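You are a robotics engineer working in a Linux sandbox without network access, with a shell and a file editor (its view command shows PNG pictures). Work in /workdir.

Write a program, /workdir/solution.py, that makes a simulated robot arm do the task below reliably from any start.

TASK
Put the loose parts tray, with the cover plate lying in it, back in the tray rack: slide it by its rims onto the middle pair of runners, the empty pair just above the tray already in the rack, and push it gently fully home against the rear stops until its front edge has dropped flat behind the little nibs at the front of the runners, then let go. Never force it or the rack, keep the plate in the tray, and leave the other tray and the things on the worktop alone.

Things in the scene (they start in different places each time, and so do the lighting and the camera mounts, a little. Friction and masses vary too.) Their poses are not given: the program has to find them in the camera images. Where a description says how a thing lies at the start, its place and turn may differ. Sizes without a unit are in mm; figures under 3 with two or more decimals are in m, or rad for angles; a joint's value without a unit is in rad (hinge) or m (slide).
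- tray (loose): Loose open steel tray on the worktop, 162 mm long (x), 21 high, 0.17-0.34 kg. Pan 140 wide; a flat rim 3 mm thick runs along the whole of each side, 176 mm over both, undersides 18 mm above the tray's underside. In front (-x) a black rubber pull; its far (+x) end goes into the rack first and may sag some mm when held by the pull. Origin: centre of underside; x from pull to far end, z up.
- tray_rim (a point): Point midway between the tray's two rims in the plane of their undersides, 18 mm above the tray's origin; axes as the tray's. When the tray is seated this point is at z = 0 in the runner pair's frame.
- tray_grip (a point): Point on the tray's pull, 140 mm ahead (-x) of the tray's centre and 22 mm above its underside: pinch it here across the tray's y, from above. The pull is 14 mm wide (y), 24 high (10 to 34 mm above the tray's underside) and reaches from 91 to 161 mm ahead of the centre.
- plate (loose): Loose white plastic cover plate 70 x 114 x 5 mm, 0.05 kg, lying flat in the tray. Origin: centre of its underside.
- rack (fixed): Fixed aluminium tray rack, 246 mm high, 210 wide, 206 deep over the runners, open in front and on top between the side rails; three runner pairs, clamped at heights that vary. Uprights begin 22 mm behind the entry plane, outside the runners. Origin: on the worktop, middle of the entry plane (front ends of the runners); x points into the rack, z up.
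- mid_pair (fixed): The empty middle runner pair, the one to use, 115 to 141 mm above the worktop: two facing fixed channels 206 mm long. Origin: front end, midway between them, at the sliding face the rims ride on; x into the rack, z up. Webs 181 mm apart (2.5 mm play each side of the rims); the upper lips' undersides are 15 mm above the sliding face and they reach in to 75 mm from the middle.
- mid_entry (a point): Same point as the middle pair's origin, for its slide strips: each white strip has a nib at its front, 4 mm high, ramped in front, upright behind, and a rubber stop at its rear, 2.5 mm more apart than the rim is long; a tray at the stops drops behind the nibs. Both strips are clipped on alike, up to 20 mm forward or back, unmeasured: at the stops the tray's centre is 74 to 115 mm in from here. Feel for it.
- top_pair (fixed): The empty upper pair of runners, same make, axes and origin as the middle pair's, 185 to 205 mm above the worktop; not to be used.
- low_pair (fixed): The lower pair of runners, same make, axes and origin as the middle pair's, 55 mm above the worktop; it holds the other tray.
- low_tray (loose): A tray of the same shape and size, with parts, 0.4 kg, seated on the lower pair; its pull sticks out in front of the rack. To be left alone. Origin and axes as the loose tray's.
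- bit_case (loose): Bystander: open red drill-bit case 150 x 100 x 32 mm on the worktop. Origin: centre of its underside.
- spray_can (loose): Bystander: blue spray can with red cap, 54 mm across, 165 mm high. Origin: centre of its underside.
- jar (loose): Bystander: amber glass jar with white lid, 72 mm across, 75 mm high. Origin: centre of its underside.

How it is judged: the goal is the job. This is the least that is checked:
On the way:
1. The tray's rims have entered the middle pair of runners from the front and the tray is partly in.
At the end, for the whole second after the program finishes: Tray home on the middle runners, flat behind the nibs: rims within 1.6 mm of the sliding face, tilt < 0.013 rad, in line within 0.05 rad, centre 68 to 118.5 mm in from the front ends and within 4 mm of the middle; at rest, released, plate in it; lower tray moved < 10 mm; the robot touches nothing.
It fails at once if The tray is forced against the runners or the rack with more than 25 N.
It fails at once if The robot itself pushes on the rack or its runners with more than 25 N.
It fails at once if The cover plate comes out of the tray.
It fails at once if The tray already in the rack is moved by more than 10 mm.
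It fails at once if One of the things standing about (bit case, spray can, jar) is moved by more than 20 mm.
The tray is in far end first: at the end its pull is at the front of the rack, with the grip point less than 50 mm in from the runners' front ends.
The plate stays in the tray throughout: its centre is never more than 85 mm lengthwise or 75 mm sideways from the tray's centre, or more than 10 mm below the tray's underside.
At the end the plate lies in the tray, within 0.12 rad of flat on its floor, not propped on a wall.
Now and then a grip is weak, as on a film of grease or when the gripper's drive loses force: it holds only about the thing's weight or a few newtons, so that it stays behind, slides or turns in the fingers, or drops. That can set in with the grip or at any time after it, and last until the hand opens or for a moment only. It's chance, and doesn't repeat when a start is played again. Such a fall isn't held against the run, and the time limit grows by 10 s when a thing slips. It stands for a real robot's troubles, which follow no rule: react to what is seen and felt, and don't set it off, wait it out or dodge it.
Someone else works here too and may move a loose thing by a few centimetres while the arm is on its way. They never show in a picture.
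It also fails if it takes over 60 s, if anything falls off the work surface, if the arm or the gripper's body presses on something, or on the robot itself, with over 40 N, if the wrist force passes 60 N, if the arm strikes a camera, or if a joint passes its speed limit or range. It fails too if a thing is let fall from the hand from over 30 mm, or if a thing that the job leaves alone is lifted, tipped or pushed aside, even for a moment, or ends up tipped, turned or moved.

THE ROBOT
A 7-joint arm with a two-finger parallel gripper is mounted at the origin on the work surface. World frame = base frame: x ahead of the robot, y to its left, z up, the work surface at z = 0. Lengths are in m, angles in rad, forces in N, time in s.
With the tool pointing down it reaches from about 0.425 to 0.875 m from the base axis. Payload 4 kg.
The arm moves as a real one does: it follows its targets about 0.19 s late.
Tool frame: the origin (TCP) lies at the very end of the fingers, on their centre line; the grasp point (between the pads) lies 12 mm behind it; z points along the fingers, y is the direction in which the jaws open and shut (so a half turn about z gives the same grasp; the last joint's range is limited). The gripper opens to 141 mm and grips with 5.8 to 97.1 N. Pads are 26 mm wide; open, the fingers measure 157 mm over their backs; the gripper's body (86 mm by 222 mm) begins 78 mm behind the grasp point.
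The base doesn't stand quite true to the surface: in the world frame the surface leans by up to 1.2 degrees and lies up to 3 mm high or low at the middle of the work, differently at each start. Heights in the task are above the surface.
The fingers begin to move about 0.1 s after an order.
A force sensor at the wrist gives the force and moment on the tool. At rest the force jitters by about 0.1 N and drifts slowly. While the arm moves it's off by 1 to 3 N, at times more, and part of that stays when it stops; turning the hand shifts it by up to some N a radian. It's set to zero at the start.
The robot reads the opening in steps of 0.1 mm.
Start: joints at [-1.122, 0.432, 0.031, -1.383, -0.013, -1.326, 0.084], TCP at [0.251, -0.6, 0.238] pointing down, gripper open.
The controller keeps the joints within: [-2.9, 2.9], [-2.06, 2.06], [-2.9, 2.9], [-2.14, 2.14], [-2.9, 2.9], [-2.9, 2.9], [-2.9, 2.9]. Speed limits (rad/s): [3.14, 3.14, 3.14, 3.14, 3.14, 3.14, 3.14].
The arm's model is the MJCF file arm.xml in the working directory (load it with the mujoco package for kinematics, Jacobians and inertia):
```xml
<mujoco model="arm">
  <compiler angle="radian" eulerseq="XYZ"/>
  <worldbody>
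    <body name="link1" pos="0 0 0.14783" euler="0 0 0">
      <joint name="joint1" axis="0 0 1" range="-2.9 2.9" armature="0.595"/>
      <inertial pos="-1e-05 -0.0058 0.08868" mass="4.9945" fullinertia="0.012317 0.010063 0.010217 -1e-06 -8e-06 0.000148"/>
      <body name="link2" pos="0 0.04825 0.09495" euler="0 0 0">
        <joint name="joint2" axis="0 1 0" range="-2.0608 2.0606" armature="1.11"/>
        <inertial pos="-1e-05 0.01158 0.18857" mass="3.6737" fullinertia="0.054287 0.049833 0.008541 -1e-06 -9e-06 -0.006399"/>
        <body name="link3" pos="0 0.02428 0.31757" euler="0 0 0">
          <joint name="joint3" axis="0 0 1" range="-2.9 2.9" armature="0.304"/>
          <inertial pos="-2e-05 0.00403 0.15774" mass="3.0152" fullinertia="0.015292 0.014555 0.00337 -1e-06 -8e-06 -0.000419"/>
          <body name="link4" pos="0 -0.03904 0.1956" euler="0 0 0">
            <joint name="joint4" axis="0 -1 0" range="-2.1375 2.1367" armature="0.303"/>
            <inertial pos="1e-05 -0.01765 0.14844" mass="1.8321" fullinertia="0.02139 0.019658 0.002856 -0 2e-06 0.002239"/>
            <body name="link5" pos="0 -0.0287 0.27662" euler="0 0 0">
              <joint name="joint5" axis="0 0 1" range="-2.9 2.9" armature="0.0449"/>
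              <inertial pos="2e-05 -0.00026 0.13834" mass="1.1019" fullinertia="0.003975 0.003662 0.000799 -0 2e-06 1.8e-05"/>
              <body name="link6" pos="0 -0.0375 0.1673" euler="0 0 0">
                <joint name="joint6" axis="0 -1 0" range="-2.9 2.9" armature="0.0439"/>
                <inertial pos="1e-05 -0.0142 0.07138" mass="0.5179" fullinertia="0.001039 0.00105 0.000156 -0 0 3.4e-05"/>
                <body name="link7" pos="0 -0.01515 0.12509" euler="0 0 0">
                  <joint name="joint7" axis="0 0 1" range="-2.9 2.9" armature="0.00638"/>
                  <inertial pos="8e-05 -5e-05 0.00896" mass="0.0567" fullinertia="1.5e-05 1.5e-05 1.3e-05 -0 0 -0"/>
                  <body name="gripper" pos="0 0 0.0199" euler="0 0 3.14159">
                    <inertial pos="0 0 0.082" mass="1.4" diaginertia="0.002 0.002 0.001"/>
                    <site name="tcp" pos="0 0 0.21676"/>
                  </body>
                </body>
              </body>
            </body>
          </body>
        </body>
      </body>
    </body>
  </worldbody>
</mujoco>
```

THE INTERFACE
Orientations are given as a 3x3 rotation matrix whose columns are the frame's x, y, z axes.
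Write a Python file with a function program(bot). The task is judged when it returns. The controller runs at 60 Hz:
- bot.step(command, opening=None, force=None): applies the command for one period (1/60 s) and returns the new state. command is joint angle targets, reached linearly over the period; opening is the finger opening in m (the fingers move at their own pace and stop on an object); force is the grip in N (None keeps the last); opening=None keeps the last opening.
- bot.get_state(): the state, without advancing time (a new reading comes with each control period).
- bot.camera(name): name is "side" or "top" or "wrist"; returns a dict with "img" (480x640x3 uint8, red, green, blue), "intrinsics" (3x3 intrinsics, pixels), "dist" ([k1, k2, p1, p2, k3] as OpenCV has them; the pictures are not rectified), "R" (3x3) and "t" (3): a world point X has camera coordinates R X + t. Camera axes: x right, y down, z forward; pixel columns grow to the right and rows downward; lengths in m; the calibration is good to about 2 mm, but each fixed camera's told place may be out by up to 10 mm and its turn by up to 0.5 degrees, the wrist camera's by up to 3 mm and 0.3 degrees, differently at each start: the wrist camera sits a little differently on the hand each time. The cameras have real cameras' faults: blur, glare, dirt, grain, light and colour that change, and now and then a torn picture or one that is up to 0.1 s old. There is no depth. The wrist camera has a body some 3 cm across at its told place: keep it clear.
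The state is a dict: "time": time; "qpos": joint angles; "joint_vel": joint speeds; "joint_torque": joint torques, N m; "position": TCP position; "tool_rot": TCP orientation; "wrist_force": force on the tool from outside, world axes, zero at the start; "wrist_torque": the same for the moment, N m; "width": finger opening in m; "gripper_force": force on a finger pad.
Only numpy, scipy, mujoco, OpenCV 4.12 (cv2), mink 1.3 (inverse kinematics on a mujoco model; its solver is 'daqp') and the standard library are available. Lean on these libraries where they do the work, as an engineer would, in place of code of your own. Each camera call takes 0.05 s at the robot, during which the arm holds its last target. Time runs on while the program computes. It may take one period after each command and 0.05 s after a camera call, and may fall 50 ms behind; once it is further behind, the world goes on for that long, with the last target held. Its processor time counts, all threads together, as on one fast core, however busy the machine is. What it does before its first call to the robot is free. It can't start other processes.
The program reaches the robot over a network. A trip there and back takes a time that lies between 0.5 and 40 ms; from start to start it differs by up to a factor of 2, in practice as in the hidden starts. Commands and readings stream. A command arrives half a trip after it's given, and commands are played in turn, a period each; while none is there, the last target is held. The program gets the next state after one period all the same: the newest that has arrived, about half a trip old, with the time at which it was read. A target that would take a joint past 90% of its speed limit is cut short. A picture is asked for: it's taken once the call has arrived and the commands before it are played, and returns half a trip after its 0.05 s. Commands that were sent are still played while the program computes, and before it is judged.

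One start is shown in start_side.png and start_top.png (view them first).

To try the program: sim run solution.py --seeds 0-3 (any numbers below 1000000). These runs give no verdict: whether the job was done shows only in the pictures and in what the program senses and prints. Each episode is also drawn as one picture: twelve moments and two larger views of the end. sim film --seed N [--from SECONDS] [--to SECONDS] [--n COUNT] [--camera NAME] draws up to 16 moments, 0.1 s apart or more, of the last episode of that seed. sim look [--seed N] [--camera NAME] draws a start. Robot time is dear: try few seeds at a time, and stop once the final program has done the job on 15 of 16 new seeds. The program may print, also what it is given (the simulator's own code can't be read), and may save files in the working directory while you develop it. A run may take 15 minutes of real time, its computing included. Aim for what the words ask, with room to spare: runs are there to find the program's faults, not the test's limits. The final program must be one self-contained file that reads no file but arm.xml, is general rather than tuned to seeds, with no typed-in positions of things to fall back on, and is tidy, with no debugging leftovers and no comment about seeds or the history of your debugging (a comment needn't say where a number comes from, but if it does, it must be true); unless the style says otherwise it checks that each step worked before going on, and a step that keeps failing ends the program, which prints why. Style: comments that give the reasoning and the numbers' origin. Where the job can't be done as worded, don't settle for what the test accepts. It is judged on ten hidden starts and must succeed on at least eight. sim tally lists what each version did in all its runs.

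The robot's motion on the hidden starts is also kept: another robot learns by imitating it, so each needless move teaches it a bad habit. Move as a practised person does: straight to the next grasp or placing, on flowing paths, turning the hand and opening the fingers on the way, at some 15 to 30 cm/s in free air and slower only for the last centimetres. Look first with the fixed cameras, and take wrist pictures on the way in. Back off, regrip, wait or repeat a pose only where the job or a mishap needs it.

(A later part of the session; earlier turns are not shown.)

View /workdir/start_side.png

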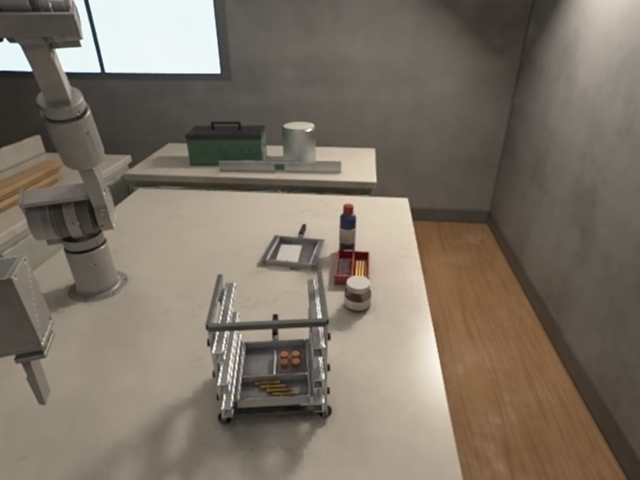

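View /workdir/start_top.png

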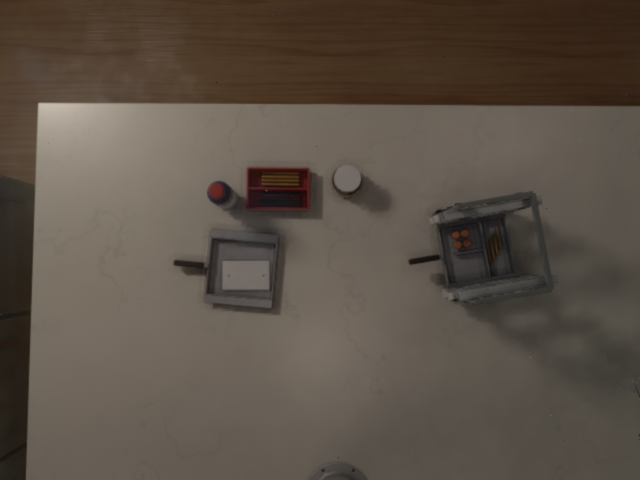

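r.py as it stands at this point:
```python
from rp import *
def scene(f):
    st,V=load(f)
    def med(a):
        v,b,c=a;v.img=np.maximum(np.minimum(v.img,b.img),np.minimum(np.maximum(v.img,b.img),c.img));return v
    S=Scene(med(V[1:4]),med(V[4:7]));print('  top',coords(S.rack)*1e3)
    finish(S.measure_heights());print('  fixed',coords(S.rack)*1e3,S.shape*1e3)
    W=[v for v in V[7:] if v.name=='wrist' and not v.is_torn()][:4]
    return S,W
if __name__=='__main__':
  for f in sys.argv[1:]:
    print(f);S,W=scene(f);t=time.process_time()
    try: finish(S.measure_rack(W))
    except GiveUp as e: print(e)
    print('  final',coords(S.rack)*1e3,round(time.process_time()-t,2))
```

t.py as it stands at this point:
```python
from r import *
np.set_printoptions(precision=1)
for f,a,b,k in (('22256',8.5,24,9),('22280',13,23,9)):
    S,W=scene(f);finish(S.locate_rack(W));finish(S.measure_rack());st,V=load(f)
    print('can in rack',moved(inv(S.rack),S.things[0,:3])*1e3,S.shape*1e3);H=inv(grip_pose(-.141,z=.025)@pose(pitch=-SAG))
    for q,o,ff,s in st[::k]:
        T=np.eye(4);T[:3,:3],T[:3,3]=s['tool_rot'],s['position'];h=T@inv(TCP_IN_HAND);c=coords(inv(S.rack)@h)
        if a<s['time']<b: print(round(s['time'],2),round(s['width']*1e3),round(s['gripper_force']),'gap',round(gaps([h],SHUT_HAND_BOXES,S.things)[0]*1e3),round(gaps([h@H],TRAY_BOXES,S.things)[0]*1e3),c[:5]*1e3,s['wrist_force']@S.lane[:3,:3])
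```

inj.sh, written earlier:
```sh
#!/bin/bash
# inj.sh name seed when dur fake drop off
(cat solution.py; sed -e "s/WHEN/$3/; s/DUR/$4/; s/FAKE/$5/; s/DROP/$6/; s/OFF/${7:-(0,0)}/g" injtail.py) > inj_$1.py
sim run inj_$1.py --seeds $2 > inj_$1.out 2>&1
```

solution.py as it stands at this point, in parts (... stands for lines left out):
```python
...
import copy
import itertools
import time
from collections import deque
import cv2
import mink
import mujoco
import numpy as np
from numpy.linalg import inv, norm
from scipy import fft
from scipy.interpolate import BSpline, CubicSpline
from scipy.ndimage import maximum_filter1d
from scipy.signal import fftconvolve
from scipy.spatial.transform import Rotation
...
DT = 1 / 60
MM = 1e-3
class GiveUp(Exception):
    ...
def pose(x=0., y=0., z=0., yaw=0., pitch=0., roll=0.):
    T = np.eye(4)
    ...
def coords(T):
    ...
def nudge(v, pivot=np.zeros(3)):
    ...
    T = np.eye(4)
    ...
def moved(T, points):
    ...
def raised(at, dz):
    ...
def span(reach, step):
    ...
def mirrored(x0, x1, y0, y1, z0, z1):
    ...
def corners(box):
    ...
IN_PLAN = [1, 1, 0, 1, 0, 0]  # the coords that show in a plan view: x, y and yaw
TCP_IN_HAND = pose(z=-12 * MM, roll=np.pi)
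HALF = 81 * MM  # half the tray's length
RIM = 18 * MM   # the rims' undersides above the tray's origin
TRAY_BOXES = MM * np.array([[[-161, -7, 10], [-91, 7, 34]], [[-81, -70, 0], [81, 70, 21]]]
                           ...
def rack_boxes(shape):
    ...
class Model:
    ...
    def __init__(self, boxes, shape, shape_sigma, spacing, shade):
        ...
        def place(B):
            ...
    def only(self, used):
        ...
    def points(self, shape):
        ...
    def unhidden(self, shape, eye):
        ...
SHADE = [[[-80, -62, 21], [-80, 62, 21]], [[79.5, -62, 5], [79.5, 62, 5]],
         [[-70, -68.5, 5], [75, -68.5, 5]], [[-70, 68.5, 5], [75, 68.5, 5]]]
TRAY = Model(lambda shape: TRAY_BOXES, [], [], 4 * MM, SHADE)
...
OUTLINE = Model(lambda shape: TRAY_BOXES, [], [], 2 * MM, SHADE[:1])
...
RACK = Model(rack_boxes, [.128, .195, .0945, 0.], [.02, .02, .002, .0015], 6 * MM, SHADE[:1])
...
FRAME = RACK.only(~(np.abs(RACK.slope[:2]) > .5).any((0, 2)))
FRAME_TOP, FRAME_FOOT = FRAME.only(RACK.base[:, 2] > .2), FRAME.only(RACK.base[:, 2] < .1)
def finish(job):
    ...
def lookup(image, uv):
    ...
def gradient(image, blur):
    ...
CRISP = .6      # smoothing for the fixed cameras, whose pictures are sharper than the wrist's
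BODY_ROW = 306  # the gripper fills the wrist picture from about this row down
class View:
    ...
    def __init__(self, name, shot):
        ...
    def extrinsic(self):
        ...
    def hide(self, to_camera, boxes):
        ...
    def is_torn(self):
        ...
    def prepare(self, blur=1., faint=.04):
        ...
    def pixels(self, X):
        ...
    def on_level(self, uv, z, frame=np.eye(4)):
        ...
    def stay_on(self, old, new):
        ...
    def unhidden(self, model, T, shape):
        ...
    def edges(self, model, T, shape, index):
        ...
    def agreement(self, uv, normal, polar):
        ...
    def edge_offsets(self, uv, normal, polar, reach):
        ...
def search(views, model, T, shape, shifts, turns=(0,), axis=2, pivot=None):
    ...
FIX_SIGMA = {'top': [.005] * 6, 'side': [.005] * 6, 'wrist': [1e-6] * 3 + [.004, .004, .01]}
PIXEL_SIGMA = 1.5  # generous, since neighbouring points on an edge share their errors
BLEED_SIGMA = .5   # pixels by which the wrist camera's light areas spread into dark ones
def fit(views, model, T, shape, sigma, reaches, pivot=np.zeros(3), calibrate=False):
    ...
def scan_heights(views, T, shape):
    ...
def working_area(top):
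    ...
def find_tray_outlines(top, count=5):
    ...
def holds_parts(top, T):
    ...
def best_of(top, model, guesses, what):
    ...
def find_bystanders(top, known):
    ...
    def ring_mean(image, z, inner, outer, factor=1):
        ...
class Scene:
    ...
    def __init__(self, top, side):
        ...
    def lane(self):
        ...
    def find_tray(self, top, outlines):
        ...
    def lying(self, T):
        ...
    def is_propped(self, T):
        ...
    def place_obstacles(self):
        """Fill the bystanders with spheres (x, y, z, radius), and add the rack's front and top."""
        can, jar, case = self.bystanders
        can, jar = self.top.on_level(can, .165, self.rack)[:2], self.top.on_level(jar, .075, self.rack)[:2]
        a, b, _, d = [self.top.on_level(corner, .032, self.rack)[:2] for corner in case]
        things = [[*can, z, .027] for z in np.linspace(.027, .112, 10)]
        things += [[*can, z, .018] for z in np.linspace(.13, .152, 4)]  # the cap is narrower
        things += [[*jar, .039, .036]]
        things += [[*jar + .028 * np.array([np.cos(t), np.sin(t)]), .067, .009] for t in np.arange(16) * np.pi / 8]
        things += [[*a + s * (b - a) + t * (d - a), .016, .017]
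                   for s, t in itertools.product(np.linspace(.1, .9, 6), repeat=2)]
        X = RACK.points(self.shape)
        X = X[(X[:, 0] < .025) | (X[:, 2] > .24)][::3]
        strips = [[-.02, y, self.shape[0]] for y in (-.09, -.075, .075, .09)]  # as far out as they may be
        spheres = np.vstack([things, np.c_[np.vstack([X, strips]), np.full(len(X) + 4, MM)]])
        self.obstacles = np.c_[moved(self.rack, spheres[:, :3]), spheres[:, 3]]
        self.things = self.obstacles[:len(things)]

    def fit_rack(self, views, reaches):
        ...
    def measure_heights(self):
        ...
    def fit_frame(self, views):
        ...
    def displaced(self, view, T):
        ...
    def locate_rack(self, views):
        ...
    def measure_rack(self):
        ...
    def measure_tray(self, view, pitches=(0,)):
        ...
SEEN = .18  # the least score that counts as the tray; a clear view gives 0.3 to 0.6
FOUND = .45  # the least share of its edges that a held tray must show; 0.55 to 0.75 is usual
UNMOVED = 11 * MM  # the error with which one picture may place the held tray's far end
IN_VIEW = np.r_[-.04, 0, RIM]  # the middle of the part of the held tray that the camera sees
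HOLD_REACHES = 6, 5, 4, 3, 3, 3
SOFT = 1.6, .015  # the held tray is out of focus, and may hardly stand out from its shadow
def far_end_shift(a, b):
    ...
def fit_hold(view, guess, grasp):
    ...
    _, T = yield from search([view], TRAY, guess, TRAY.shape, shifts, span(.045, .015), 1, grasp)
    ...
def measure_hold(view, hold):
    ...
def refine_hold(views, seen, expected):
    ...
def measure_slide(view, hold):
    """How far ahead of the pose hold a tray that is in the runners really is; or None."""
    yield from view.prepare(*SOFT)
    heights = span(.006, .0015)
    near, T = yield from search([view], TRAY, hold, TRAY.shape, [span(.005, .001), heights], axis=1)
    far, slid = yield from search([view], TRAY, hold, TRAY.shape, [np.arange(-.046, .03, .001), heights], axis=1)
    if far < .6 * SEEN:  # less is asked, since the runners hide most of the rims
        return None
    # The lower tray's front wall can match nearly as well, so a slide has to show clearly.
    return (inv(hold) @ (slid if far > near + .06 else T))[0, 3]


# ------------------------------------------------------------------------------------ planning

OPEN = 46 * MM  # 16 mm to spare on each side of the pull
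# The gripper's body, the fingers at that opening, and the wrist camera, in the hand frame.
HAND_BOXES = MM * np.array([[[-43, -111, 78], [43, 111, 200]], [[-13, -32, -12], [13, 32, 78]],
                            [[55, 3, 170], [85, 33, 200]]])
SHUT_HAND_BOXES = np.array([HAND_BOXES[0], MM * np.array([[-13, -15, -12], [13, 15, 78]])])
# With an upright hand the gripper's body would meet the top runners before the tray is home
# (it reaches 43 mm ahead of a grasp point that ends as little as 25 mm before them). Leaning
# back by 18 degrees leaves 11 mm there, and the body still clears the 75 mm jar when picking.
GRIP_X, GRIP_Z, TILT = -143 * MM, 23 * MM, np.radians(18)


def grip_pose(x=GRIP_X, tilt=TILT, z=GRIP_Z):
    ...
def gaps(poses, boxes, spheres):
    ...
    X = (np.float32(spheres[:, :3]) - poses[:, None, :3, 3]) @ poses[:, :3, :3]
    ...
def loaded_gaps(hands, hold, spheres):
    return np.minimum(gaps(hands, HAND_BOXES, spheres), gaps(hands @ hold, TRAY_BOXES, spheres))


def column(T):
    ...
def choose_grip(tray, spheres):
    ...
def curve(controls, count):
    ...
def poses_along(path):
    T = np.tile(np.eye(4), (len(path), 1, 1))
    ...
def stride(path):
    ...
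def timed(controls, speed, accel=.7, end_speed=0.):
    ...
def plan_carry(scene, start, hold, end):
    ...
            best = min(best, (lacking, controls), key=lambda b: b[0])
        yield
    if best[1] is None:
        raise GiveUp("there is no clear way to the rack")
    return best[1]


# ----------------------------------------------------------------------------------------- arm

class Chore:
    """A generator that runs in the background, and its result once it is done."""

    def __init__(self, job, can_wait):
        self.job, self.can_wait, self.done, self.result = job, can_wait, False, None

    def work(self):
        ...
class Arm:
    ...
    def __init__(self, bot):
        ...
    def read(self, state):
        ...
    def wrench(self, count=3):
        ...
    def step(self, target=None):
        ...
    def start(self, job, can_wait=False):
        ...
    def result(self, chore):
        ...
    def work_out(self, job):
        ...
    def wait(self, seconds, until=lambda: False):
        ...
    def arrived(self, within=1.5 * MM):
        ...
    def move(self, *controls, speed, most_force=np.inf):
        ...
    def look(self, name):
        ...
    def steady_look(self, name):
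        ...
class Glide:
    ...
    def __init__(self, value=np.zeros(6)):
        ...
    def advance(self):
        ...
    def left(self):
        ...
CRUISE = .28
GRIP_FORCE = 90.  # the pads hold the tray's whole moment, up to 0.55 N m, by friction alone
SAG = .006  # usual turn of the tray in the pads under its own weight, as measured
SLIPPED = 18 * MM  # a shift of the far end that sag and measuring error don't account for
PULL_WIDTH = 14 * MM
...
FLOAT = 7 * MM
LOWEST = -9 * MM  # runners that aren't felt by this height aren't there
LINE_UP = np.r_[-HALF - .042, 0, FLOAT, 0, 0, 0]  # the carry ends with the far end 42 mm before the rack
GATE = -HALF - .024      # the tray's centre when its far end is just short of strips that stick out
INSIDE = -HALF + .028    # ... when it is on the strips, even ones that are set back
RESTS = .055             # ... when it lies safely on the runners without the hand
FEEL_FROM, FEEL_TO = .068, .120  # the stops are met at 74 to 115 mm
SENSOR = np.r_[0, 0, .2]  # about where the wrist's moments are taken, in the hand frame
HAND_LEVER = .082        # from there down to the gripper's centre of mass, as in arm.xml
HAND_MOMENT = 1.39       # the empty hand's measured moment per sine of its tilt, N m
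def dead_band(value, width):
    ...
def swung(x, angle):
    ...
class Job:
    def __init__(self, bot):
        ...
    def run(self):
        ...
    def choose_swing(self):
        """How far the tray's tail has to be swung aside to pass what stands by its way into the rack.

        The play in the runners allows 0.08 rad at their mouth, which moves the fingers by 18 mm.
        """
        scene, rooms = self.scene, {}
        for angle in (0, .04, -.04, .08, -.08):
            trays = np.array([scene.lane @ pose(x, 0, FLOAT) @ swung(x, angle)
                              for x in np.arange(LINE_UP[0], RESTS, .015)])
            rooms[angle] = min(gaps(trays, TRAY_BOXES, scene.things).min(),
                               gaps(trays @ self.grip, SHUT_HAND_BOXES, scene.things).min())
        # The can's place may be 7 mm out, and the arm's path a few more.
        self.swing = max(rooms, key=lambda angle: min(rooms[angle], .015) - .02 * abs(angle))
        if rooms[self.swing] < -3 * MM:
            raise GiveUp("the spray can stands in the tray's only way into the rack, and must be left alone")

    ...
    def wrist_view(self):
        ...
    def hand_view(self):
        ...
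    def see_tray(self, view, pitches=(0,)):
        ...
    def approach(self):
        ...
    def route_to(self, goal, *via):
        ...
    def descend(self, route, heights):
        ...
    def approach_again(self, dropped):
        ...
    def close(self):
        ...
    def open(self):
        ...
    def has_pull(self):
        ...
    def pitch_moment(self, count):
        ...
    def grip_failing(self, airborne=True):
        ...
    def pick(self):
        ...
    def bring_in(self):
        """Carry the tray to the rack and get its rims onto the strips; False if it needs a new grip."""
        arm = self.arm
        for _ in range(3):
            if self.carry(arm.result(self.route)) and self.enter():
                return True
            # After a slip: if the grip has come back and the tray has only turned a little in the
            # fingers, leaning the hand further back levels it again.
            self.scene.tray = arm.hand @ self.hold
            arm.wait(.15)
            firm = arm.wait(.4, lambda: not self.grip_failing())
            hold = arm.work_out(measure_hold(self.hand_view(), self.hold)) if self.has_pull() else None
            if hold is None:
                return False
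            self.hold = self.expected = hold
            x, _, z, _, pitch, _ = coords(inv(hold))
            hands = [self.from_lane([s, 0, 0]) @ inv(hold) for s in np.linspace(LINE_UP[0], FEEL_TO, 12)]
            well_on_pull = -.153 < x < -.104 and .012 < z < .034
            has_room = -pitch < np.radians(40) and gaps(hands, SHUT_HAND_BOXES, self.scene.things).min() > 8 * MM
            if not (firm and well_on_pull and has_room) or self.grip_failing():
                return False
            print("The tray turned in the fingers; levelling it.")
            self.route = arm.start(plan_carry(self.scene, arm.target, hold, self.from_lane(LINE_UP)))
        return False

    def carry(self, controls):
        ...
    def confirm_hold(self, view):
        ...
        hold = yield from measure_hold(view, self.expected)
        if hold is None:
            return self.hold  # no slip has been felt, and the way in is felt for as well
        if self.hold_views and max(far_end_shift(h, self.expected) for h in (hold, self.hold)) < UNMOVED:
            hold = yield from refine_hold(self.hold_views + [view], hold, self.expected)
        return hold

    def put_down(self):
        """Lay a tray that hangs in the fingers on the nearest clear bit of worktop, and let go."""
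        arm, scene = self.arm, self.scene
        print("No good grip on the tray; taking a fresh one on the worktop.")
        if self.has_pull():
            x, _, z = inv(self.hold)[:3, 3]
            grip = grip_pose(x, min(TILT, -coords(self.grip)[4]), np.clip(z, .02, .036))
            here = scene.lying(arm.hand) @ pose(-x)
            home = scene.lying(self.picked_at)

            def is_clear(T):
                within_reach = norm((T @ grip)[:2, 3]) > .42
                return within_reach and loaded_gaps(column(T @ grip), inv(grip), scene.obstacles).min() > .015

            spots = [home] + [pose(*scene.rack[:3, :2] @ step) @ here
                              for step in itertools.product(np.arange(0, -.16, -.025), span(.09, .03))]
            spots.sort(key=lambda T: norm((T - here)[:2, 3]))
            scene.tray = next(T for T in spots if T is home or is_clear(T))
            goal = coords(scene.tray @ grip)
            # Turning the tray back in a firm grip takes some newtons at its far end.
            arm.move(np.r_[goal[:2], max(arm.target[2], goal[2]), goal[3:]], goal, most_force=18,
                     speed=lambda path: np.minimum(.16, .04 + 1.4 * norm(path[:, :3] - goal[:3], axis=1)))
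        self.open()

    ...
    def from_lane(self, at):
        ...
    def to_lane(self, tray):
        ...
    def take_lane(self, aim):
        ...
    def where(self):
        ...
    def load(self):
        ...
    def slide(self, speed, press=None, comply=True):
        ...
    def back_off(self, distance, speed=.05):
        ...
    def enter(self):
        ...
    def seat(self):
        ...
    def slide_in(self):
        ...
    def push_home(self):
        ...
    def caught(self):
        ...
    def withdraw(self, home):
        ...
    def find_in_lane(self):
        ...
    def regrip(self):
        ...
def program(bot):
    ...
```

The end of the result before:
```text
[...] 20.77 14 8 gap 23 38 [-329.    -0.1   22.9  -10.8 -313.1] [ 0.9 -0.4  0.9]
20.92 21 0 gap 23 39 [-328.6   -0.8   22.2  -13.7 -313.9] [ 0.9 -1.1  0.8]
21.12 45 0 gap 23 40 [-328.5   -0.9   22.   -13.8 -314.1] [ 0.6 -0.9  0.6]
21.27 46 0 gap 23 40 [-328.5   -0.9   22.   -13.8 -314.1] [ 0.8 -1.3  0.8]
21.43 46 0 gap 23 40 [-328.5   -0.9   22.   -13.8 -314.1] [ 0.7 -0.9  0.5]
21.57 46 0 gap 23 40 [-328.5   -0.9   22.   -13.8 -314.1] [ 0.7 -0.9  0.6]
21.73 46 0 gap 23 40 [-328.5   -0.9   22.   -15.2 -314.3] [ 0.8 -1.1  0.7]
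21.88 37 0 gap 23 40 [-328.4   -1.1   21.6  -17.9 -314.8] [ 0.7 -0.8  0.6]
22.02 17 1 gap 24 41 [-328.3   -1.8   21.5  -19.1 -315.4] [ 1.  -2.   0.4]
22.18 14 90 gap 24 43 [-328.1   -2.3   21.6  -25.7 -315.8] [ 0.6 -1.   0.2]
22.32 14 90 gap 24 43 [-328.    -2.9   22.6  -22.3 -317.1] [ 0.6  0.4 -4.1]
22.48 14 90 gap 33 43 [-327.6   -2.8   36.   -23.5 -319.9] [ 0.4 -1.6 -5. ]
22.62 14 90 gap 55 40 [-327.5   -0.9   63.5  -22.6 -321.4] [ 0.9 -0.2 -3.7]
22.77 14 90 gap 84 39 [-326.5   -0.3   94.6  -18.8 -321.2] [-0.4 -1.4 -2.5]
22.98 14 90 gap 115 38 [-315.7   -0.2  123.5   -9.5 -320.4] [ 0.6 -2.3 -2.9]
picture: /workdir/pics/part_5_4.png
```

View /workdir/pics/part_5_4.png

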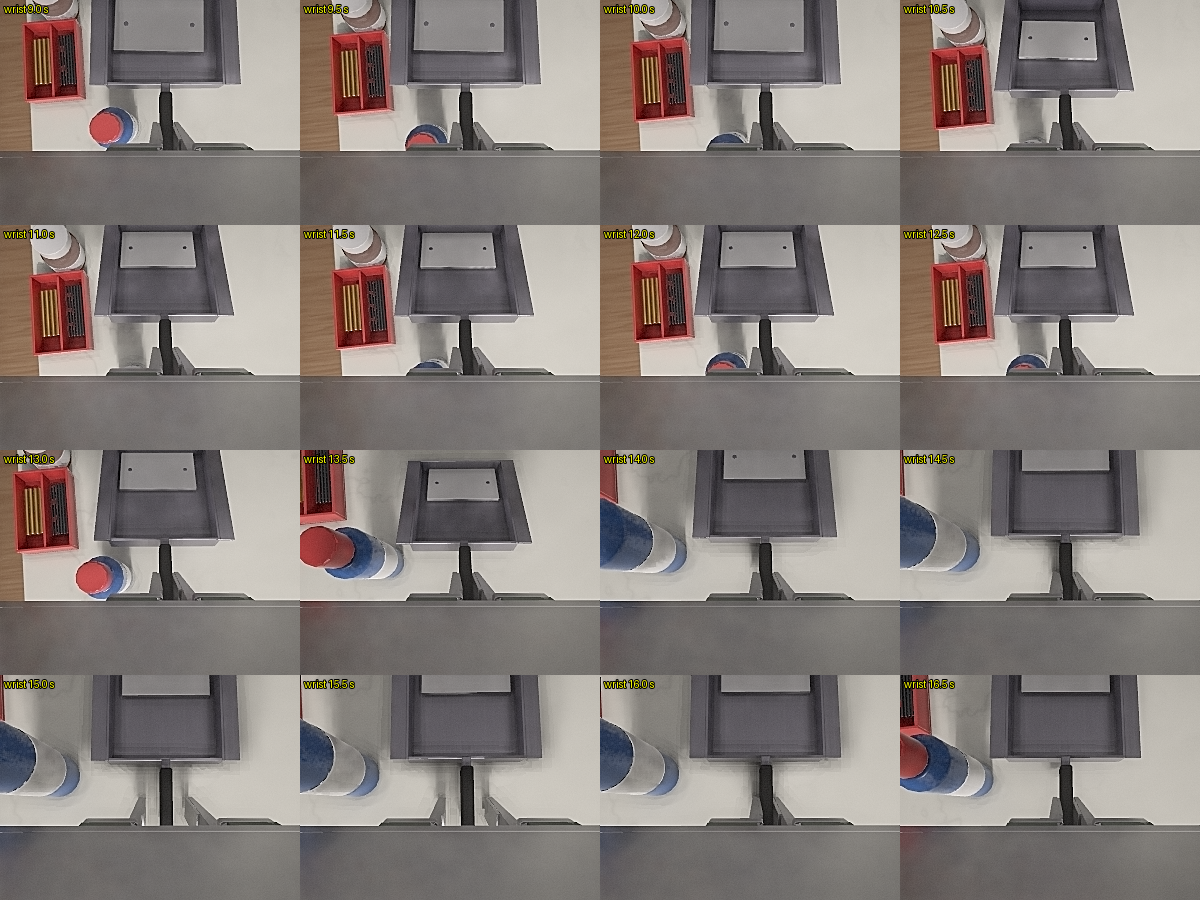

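```bash
cd /workdir && cat > e17.py <<'EOF'
exec(open('ed.py').read())
rep('''        self.things = self.obstacles[:len(things)]
''','''        self.things = self.obstacles[:len(things)].copy()
        self.obstacles[:len(things), 3] += 5 * MM  # only the top camera has placed these
''')
between('''            here = scene.lying(arm.hand) @ pose(-x)''','''                     speed=lambda path: np.minimum(.16''','''            scene.tray, controls = arm.work_out(plan_put_down(scene, arm.target, grip, self.picked_at))
            goal = controls[-1]
            # Turning the tray back in a firm grip takes some newtons at its far end.
            arm.move(*controls[1:], most_force=18,
''')
rep('''# ----------------------------------------------------------------------------------------- arm
''','''def plan_put_down(scene, start, grip, picked_at):
    """The nearest clear spot for a tray that hangs in the fingers, and the control coords there."""
    here = scene.lying(pose(*start)) @ pose(-grip[0, 3])
    steps = itertools.product(np.arange(0, -.16, -.025), span(.15, .03))
    spots = [scene.lying(picked_at)] + [pose(*scene.rack[:3, :2] @ step) @ here for step in steps]
    best = np.inf, None, None
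    for spot in sorted(spots, key=lambda T: norm((T - here)[:2, 3])):
        goal = coords(spot @ grip)
        if norm(goal[:2]) < .4:  # too near the base for the arm
            continue
        above = np.r_[goal[:2], max(start[2], goal[2]), goal[3:]]
        aside = np.r_[start[:3] + spot[:3, 1] * ((above - start)[:3] @ spot[:3, 1]), start[3:]]
        for controls in [start, above, goal], [start, aside, aside, above, above, goal]:
            path = curve(controls, 20)
            room = loaded_gaps(poses_along(path), inv(grip), scene.obstacles)
            wanted = np.minimum(.012, room[0] - 2 * MM + .1 * np.r_[0, np.cumsum(stride(path))])
            lacking = (wanted - room).max()
            if lacking <= 0:
                return spot, controls
            best = min(best, (lacking, spot, controls), key=lambda b: b[0])
            yield
    return best[1:]


# ----------------------------------------------------------------------------------------- arm
''')
save()
EOF
python e17.py; python -m pyflakes solution.py; awk 'length>120{print FNR": "length}' solution.py; grep -n "def put_down" -A16 solution.py
cat > t.py <<'EOF'
from r import *
import io,contextlib
from multiprocessing import Pool
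def j(f):
    with contextlib.redirect_stdout(io.StringIO()): S,W=scene(f)
    finish(S.locate_rack(W));finish(S.measure_rack());J=Job.__new__(Job);J.scene=S;J.grip=finish(choose_grip(S.tray,S.things))
    J.choose_swing();H=inv(J.grip@pose(pitch=-SAG));t=time.process_time()
    c=finish(plan_carry(S,coords(S.tray@J.grip),H,J.from_lane(LINE_UP)));p=curve(c,60);t=time.process_time()-t
    o='%s swing %.2f carry n=%d len %.0f direct %.0f room %.0f t %.2f |'%(f[:5],J.swing,len(c),stride(p).sum()*1e3,norm((p[-1]-p[0])[:3])*1e3,loaded_gaps(poses_along(p),H,S.things).min()*1e3,t)
    for k in (8,20,35,50,59):
        t=time.process_time();spot,d=finish(plan_put_down(S,p[k],J.grip,S.tray));q=curve(d,40)
        o+=' %.0f/%.0f/%.1f'%(norm((q[-1]-q[0])[:2])*1e3,loaded_gaps(poses_along(q),inv(J.grip),S.things).min()*1e3,time.process_time()-t)
    return o
print(*Pool(4).map(j,'19933 19907 19910 19903 20211 20207 20204 20232 20393 20397 20519 20530 20525 20593 20597_2061 20597_2275 20616 21160 21352 21358 21366 21392 21578 21588 21581 21975'.split()),sep='\n')
EOF
OPENBLAS_NUM_THREADS=1 python t.py
```

```text
1309:    def put_down(self):
1310-        """Lay a tray that hangs in the fingers on the nearest clear bit of worktop, and let go."""
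1311-        arm, scene = self.arm, self.scene
1312-        print("No good grip on the tray; taking a fresh one on the worktop.")
1313-        if self.has_pull():
1314-            x, _, z = inv(self.hold)[:3, 3]
1315-            grip = grip_pose(x, min(TILT, -coords(self.grip)[4]), np.clip(z, .02, .036))
1316-            scene.tray, controls = arm.work_out(plan_put_down(scene, arm.target, grip, self.picked_at))
1317-            goal = controls[-1]
1318-            # Turning the tray back in a firm grip takes some newtons at its far end.
1319-            arm.move(*controls[1:], most_force=18,
1320-                     speed=lambda path: np.minimum(.16, .04 + 1.4 * norm(path[:, :3] - goal[:3], axis=1)))
1321-        self.open()
1322-
1323-    # ---- in the rack. Here the arm is steered by the tray's coords in the lane.
1324-
1325-    def from_lane(self, at):
19933 swing 0.00 carry n=5 len 259 direct 210 room 8 t 0.03 | 90/18/0.2 90/25/0.2 31/18/0.0 27/55/0.0 52/66/0.1
19907 swing 0.00 carry n=5 len 338 direct 284 room 70 t 0.03 | 1/126/0.0 1/120/0.0 2/85/0.0 25/19/0.0 60/32/0.1
19910 swing 0.00 carry n=5 len 430 direct 367 room 53 t 0.02 | 1/54/0.0 1/69/0.0 2/113/0.0 2/127/0.0 52/122/0.1
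19903 swing 0.00 carry n=5 len 223 direct 177 room 30 t 0.04 | 1/29/0.0 1/25/0.0 2/25/0.0 38/38/0.1 58/37/0.1
20211 swing 0.08 carry n=5 len 298 direct 244 room 6 t 0.02 | 0/124/0.0 1/109/0.0 1/40/0.0 79/21/0.1 104/6/0.2
20207 swing 0.00 carry n=5 len 335 direct 274 room 33 t 0.04 | 1/34/0.0 2/26/0.0 30/26/0.0 2/60/0.0 52/67/0.1
20204 swing 0.00 carry n=6 len 218 direct 133 room 27 t 0.02 | 0/31/0.0 1/33/0.0 1/25/0.0 57/28/0.0 84/28/0.1
20232 swing 0.00 carry n=5 len 306 direct 260 room 9 t 0.04 | 60/17/0.1 1/22/0.0 2/77/0.0 2/138/0.0 51/152/0.1
20393 swing 0.00 carry n=6 len 289 direct 223 room 23 t 0.04 | 1/25/0.0 2/42/0.0 2/40/0.0 2/33/0.0 50/34/0.1
20397 swing 0.00 carry n=6 len 274 direct 177 room 3 t 0.04 | 0/40/0.0 1/49/0.0 1/52/0.0 38/14/0.1 58/3/0.1
20519 swing 0.00 carry n=5 len 367 direct 299 room 20 t 0.03 | 1/157/0.0 2/144/0.0 2/72/0.0 80/21/0.2 119/20/0.3
20530 swing 0.00 carry n=5 len 238 direct 190 room 32 t 0.04 | 0/45/0.0 1/42/0.0 1/30/0.0 25/19/0.0 50/17/0.1
20525 swing 0.00 carry n=5 len 262 direct 218 room 163 t 0.03 | 0/217/0.0 0/210/0.0 1/180/0.0 24/154/0.0 49/149/0.1
20593 swing 0.00 carry n=5 len 214 direct 163 room 82 t 0.04 | 0/152/0.0 1/144/0.0 24/115/0.0 24/65/0.0 49/55/0.1
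20597 swing 0.00 carry n=5 len 422 direct 371 room 168 t 0.03 | 1/167/0.0 1/161/0.0 2/140/0.0 2/144/0.0 51/151/0.1
20597 swing 0.00 carry n=5 len 196 direct 145 room 21 t 0.02 | 0/22/0.0 1/22/0.0 25/31/0.0 25/47/0.0 50/53/0.1
20616 swing 0.00 carry n=5 len 187 direct 147 room 59 t 0.03 | 1/60/0.0 1/61/0.0 2/63/0.0 24/53/0.0 49/49/0.1
21160 swing 0.00 carry n=5 len 211 direct 168 room 69 t 0.04 | 1/69/0.0 1/76/0.0 2/109/0.0 24/154/0.0 49/165/0.1
21352 swing 0.00 carry n=5 len 405 direct 354 room 93 t 0.03 | 1/92/0.0 2/89/0.0 3/101/0.0 4/107/0.0 53/103/0.1
21358 swing 0.00 carry n=5 len 367 direct 314 room 17 t 0.03 | 1/18/0.0 1/28/0.0 2/60/0.0 2/98/0.0 50/105/0.1
21366 swing 0.00 carry n=5 len 357 direct 295 room 114 t 0.03 | 0/114/0.0 0/111/0.0 0/106/0.0 0/140/0.0 50/157/0.1
21392 swing 0.00 carry n=5 len 402 direct 354 room 39 t 0.04 | 1/64/0.0 1/59/0.0 2/39/0.0 2/31/0.0 52/34/0.1
21578 swing 0.00 carry n=5 len 339 direct 275 room 37 t 0.02 | 0/47/0.0 1/35/0.0 29/19/0.0 89/18/0.2 119/28/0.3
21588 swing 0.00 carry n=5 len 463 direct 411 room 63 t 0.02 | 1/180/0.0 1/165/0.0 2/108/0.0 2/43/0.0 48/39/0.0
21581 swing 0.00 carry n=5 len 216 direct 154 room 12 t 0.04 | 25/12/0.0 24/20/0.0 24/17/0.0 24/21/0.0 49/28/0.1
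21975 swing 0.00 carry n=5 len 472 direct 415 room 146 t 0.02 | 1/163/0.0 2/159/0.0 3/159/0.0 3/125/0.0 51/114/0.1
```

```bash
cd /workdir && cat > e18.py <<'EOF'
exec(open('ed.py').read())
rep("np.array([HAND_BOXES[0], MM * np.array([[-13, -15, -12], [13, 15, 78]])])","np.array([HAND_BOXES[0], MM * np.array([[-13, -15, -12], [13, 15, 78]]), HAND_BOXES[2]])")
rep("np.minimum(gaps(hands, HAND_BOXES, spheres), gaps","np.minimum(gaps(hands, SHUT_HAND_BOXES, spheres), gaps")
rep("np.minimum(.012, room[0]","np.minimum(.015, room[0]")
rep('''            rooms[angle] = min(gaps(trays, TRAY_BOXES, scene.things).min(),
                               gaps(trays @ self.grip, SHUT_HAND_BOXES, scene.things).min())
''','''            rooms[angle] = loaded_gaps(trays @ self.grip, inv(self.grip), scene.things).min()
''')
rep("gaps(hands, SHUT_HAND_BOXES, self.scene.things).min() > 8 * MM","gaps(hands, SHUT_HAND_BOXES, self.scene.things).min() > .012")
save()
EOF
python e18.py; python -m pyflakes solution.py; awk 'length>120{print FNR": "length}' solution.py; OPENBLAS_NUM_THREADS=1 python t.py | awk '$11<30'
./inj.sh Q 4 "h>.1 and x>-.097" 99 True False &
sim run solution.py --seeds 100-102; wait; cat inj_Q.out; sim tally | tail -3
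```

```text
19933 swing 0.00 carry n=5 len 259 direct 210 room 8 t 0.03 | 94/22/0.2 90/25/0.2 61/40/0.1 27/55/0.0 52/66/0.1
20211 swing 0.08 carry n=6 len 329 direct 244 room 22 t 0.04 | 0/122/0.0 0/123/0.0 1/99/0.0 66/26/0.1 121/22/0.3
20204 swing 0.00 carry n=6 len 218 direct 133 room 27 t 0.04 | 0/31/0.0 1/33/0.0 1/25/0.0 57/28/0.1 84/28/0.1
20232 swing 0.00 carry n=5 len 306 direct 260 room 9 t 0.03 | 90/20/0.2 1/22/0.0 2/77/0.0 26/138/0.0 51/152/0.1
20393 swing 0.00 carry n=6 len 289 direct 223 room 23 t 0.03 | 1/25/0.0 2/42/0.0 2/40/0.0 25/34/0.0 50/34/0.1
20397 swing 0.00 carry n=6 len 274 direct 177 room 3 t 0.04 | 0/40/0.0 1/49/0.0 1/52/0.0 38/14/0.1 58/3/0.1
20519 swing 0.00 carry n=5 len 367 direct 299 room 20 t 0.03 | 1/157/0.0 2/144/0.0 2/72/0.0 80/21/0.1 119/20/0.3
20597 swing 0.00 carry n=5 len 196 direct 145 room 21 t 0.04 | 0/22/0.0 1/22/0.0 25/31/0.0 25/47/0.0 50/53/0.1
21358 swing 0.00 carry n=5 len 367 direct 314 room 17 t 0.03 | 25/20/0.0 1/28/0.0 2/60/0.0 2/98/0.0 50/105/0.1
21581 swing 0.00 carry n=5 len 216 direct 154 room 13 t 0.03 | 25/20/0.0 57/26/0.1 38/20/0.1 24/21/0.0 49/28/0.1
seed 100: ran (20.08 s, 0.17 s of it while the program computed)
  peaks (forces smoothed over 0.04 s; joint_speed as a share of its limit): {'wrist_N': 6.13, 'joint_speed': 0.32}
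  printed:
    The tray met the stops 79 mm in and went down 4.0 mm behind the nibs.
    The tray is home.
seed 101: ran (20.35 s, 0.07 s of it while the program computed)
  peaks (forces smoothed over 0.04 s; joint_speed as a share of its limit): {'wrist_N': 7.47, 'joint_speed': 0.25}
  printed:
    The tray met the stops 90 mm in and went down 5.5 mm behind the nibs.
    The tray is home.
seed 102: ran (24.55 s, 0.16 s of it while the program computed)
  peaks (forces smoothed over 0.04 s; joint_speed as a share of its limit): {'wrist_N': 7.82, 'joint_speed': 0.32}
  printed:
    No good grip on the tray; taking a fresh one on the worktop.
    The tray met the stops 112 mm in and went down 4.2 mm behind the nibs.
    The tray is home.
seed 100 drawn, picture: /workdir/pics/film_57_100.png
seed 101 drawn, picture: /workdir/pics/film_57_101.png
seed 102 drawn, picture: /workdir/pics/film_57_102.png
3 run
seed 4: ran (30.47 s, 0.08 s of it while the program computed)
  peaks (forces smoothed over 0.04 s; joint_speed as a share of its limit): {'wrist_N': 6.16, 'joint_speed': 0.32}
  printed:
    SWING 0.08
    INJECT 10.3917 0.1547824426979849 -0.09665121175225704
    No good grip on the tray; taking a fresh one on the worktop.
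    The tray met the stops 113 mm in and went down 4.1 mm behind the nibs.
    The tray is home.
    log /workdir/data/log_22515_8632.pkl
seed 4 drawn, picture: /workdir/pics/film_56_4.png
1 run
version 30, inj_R.py: 1 runs, on seeds 27; peak wrist force 7 N, highest fall 43 mm, largest shift of a thing to be left alone 0 mm
version 31, solution.py as it stands: 3 runs, on seeds 100-102; peak wrist force 8 N, highest fall 0 mm, largest shift of a thing to be left alone 0 mm
version 32, inj_Q.py: 1 runs, on seeds 4; peak wrist force 6 N, highest fall 18 mm, largest shift of a thing to be left alone 0 mm
```

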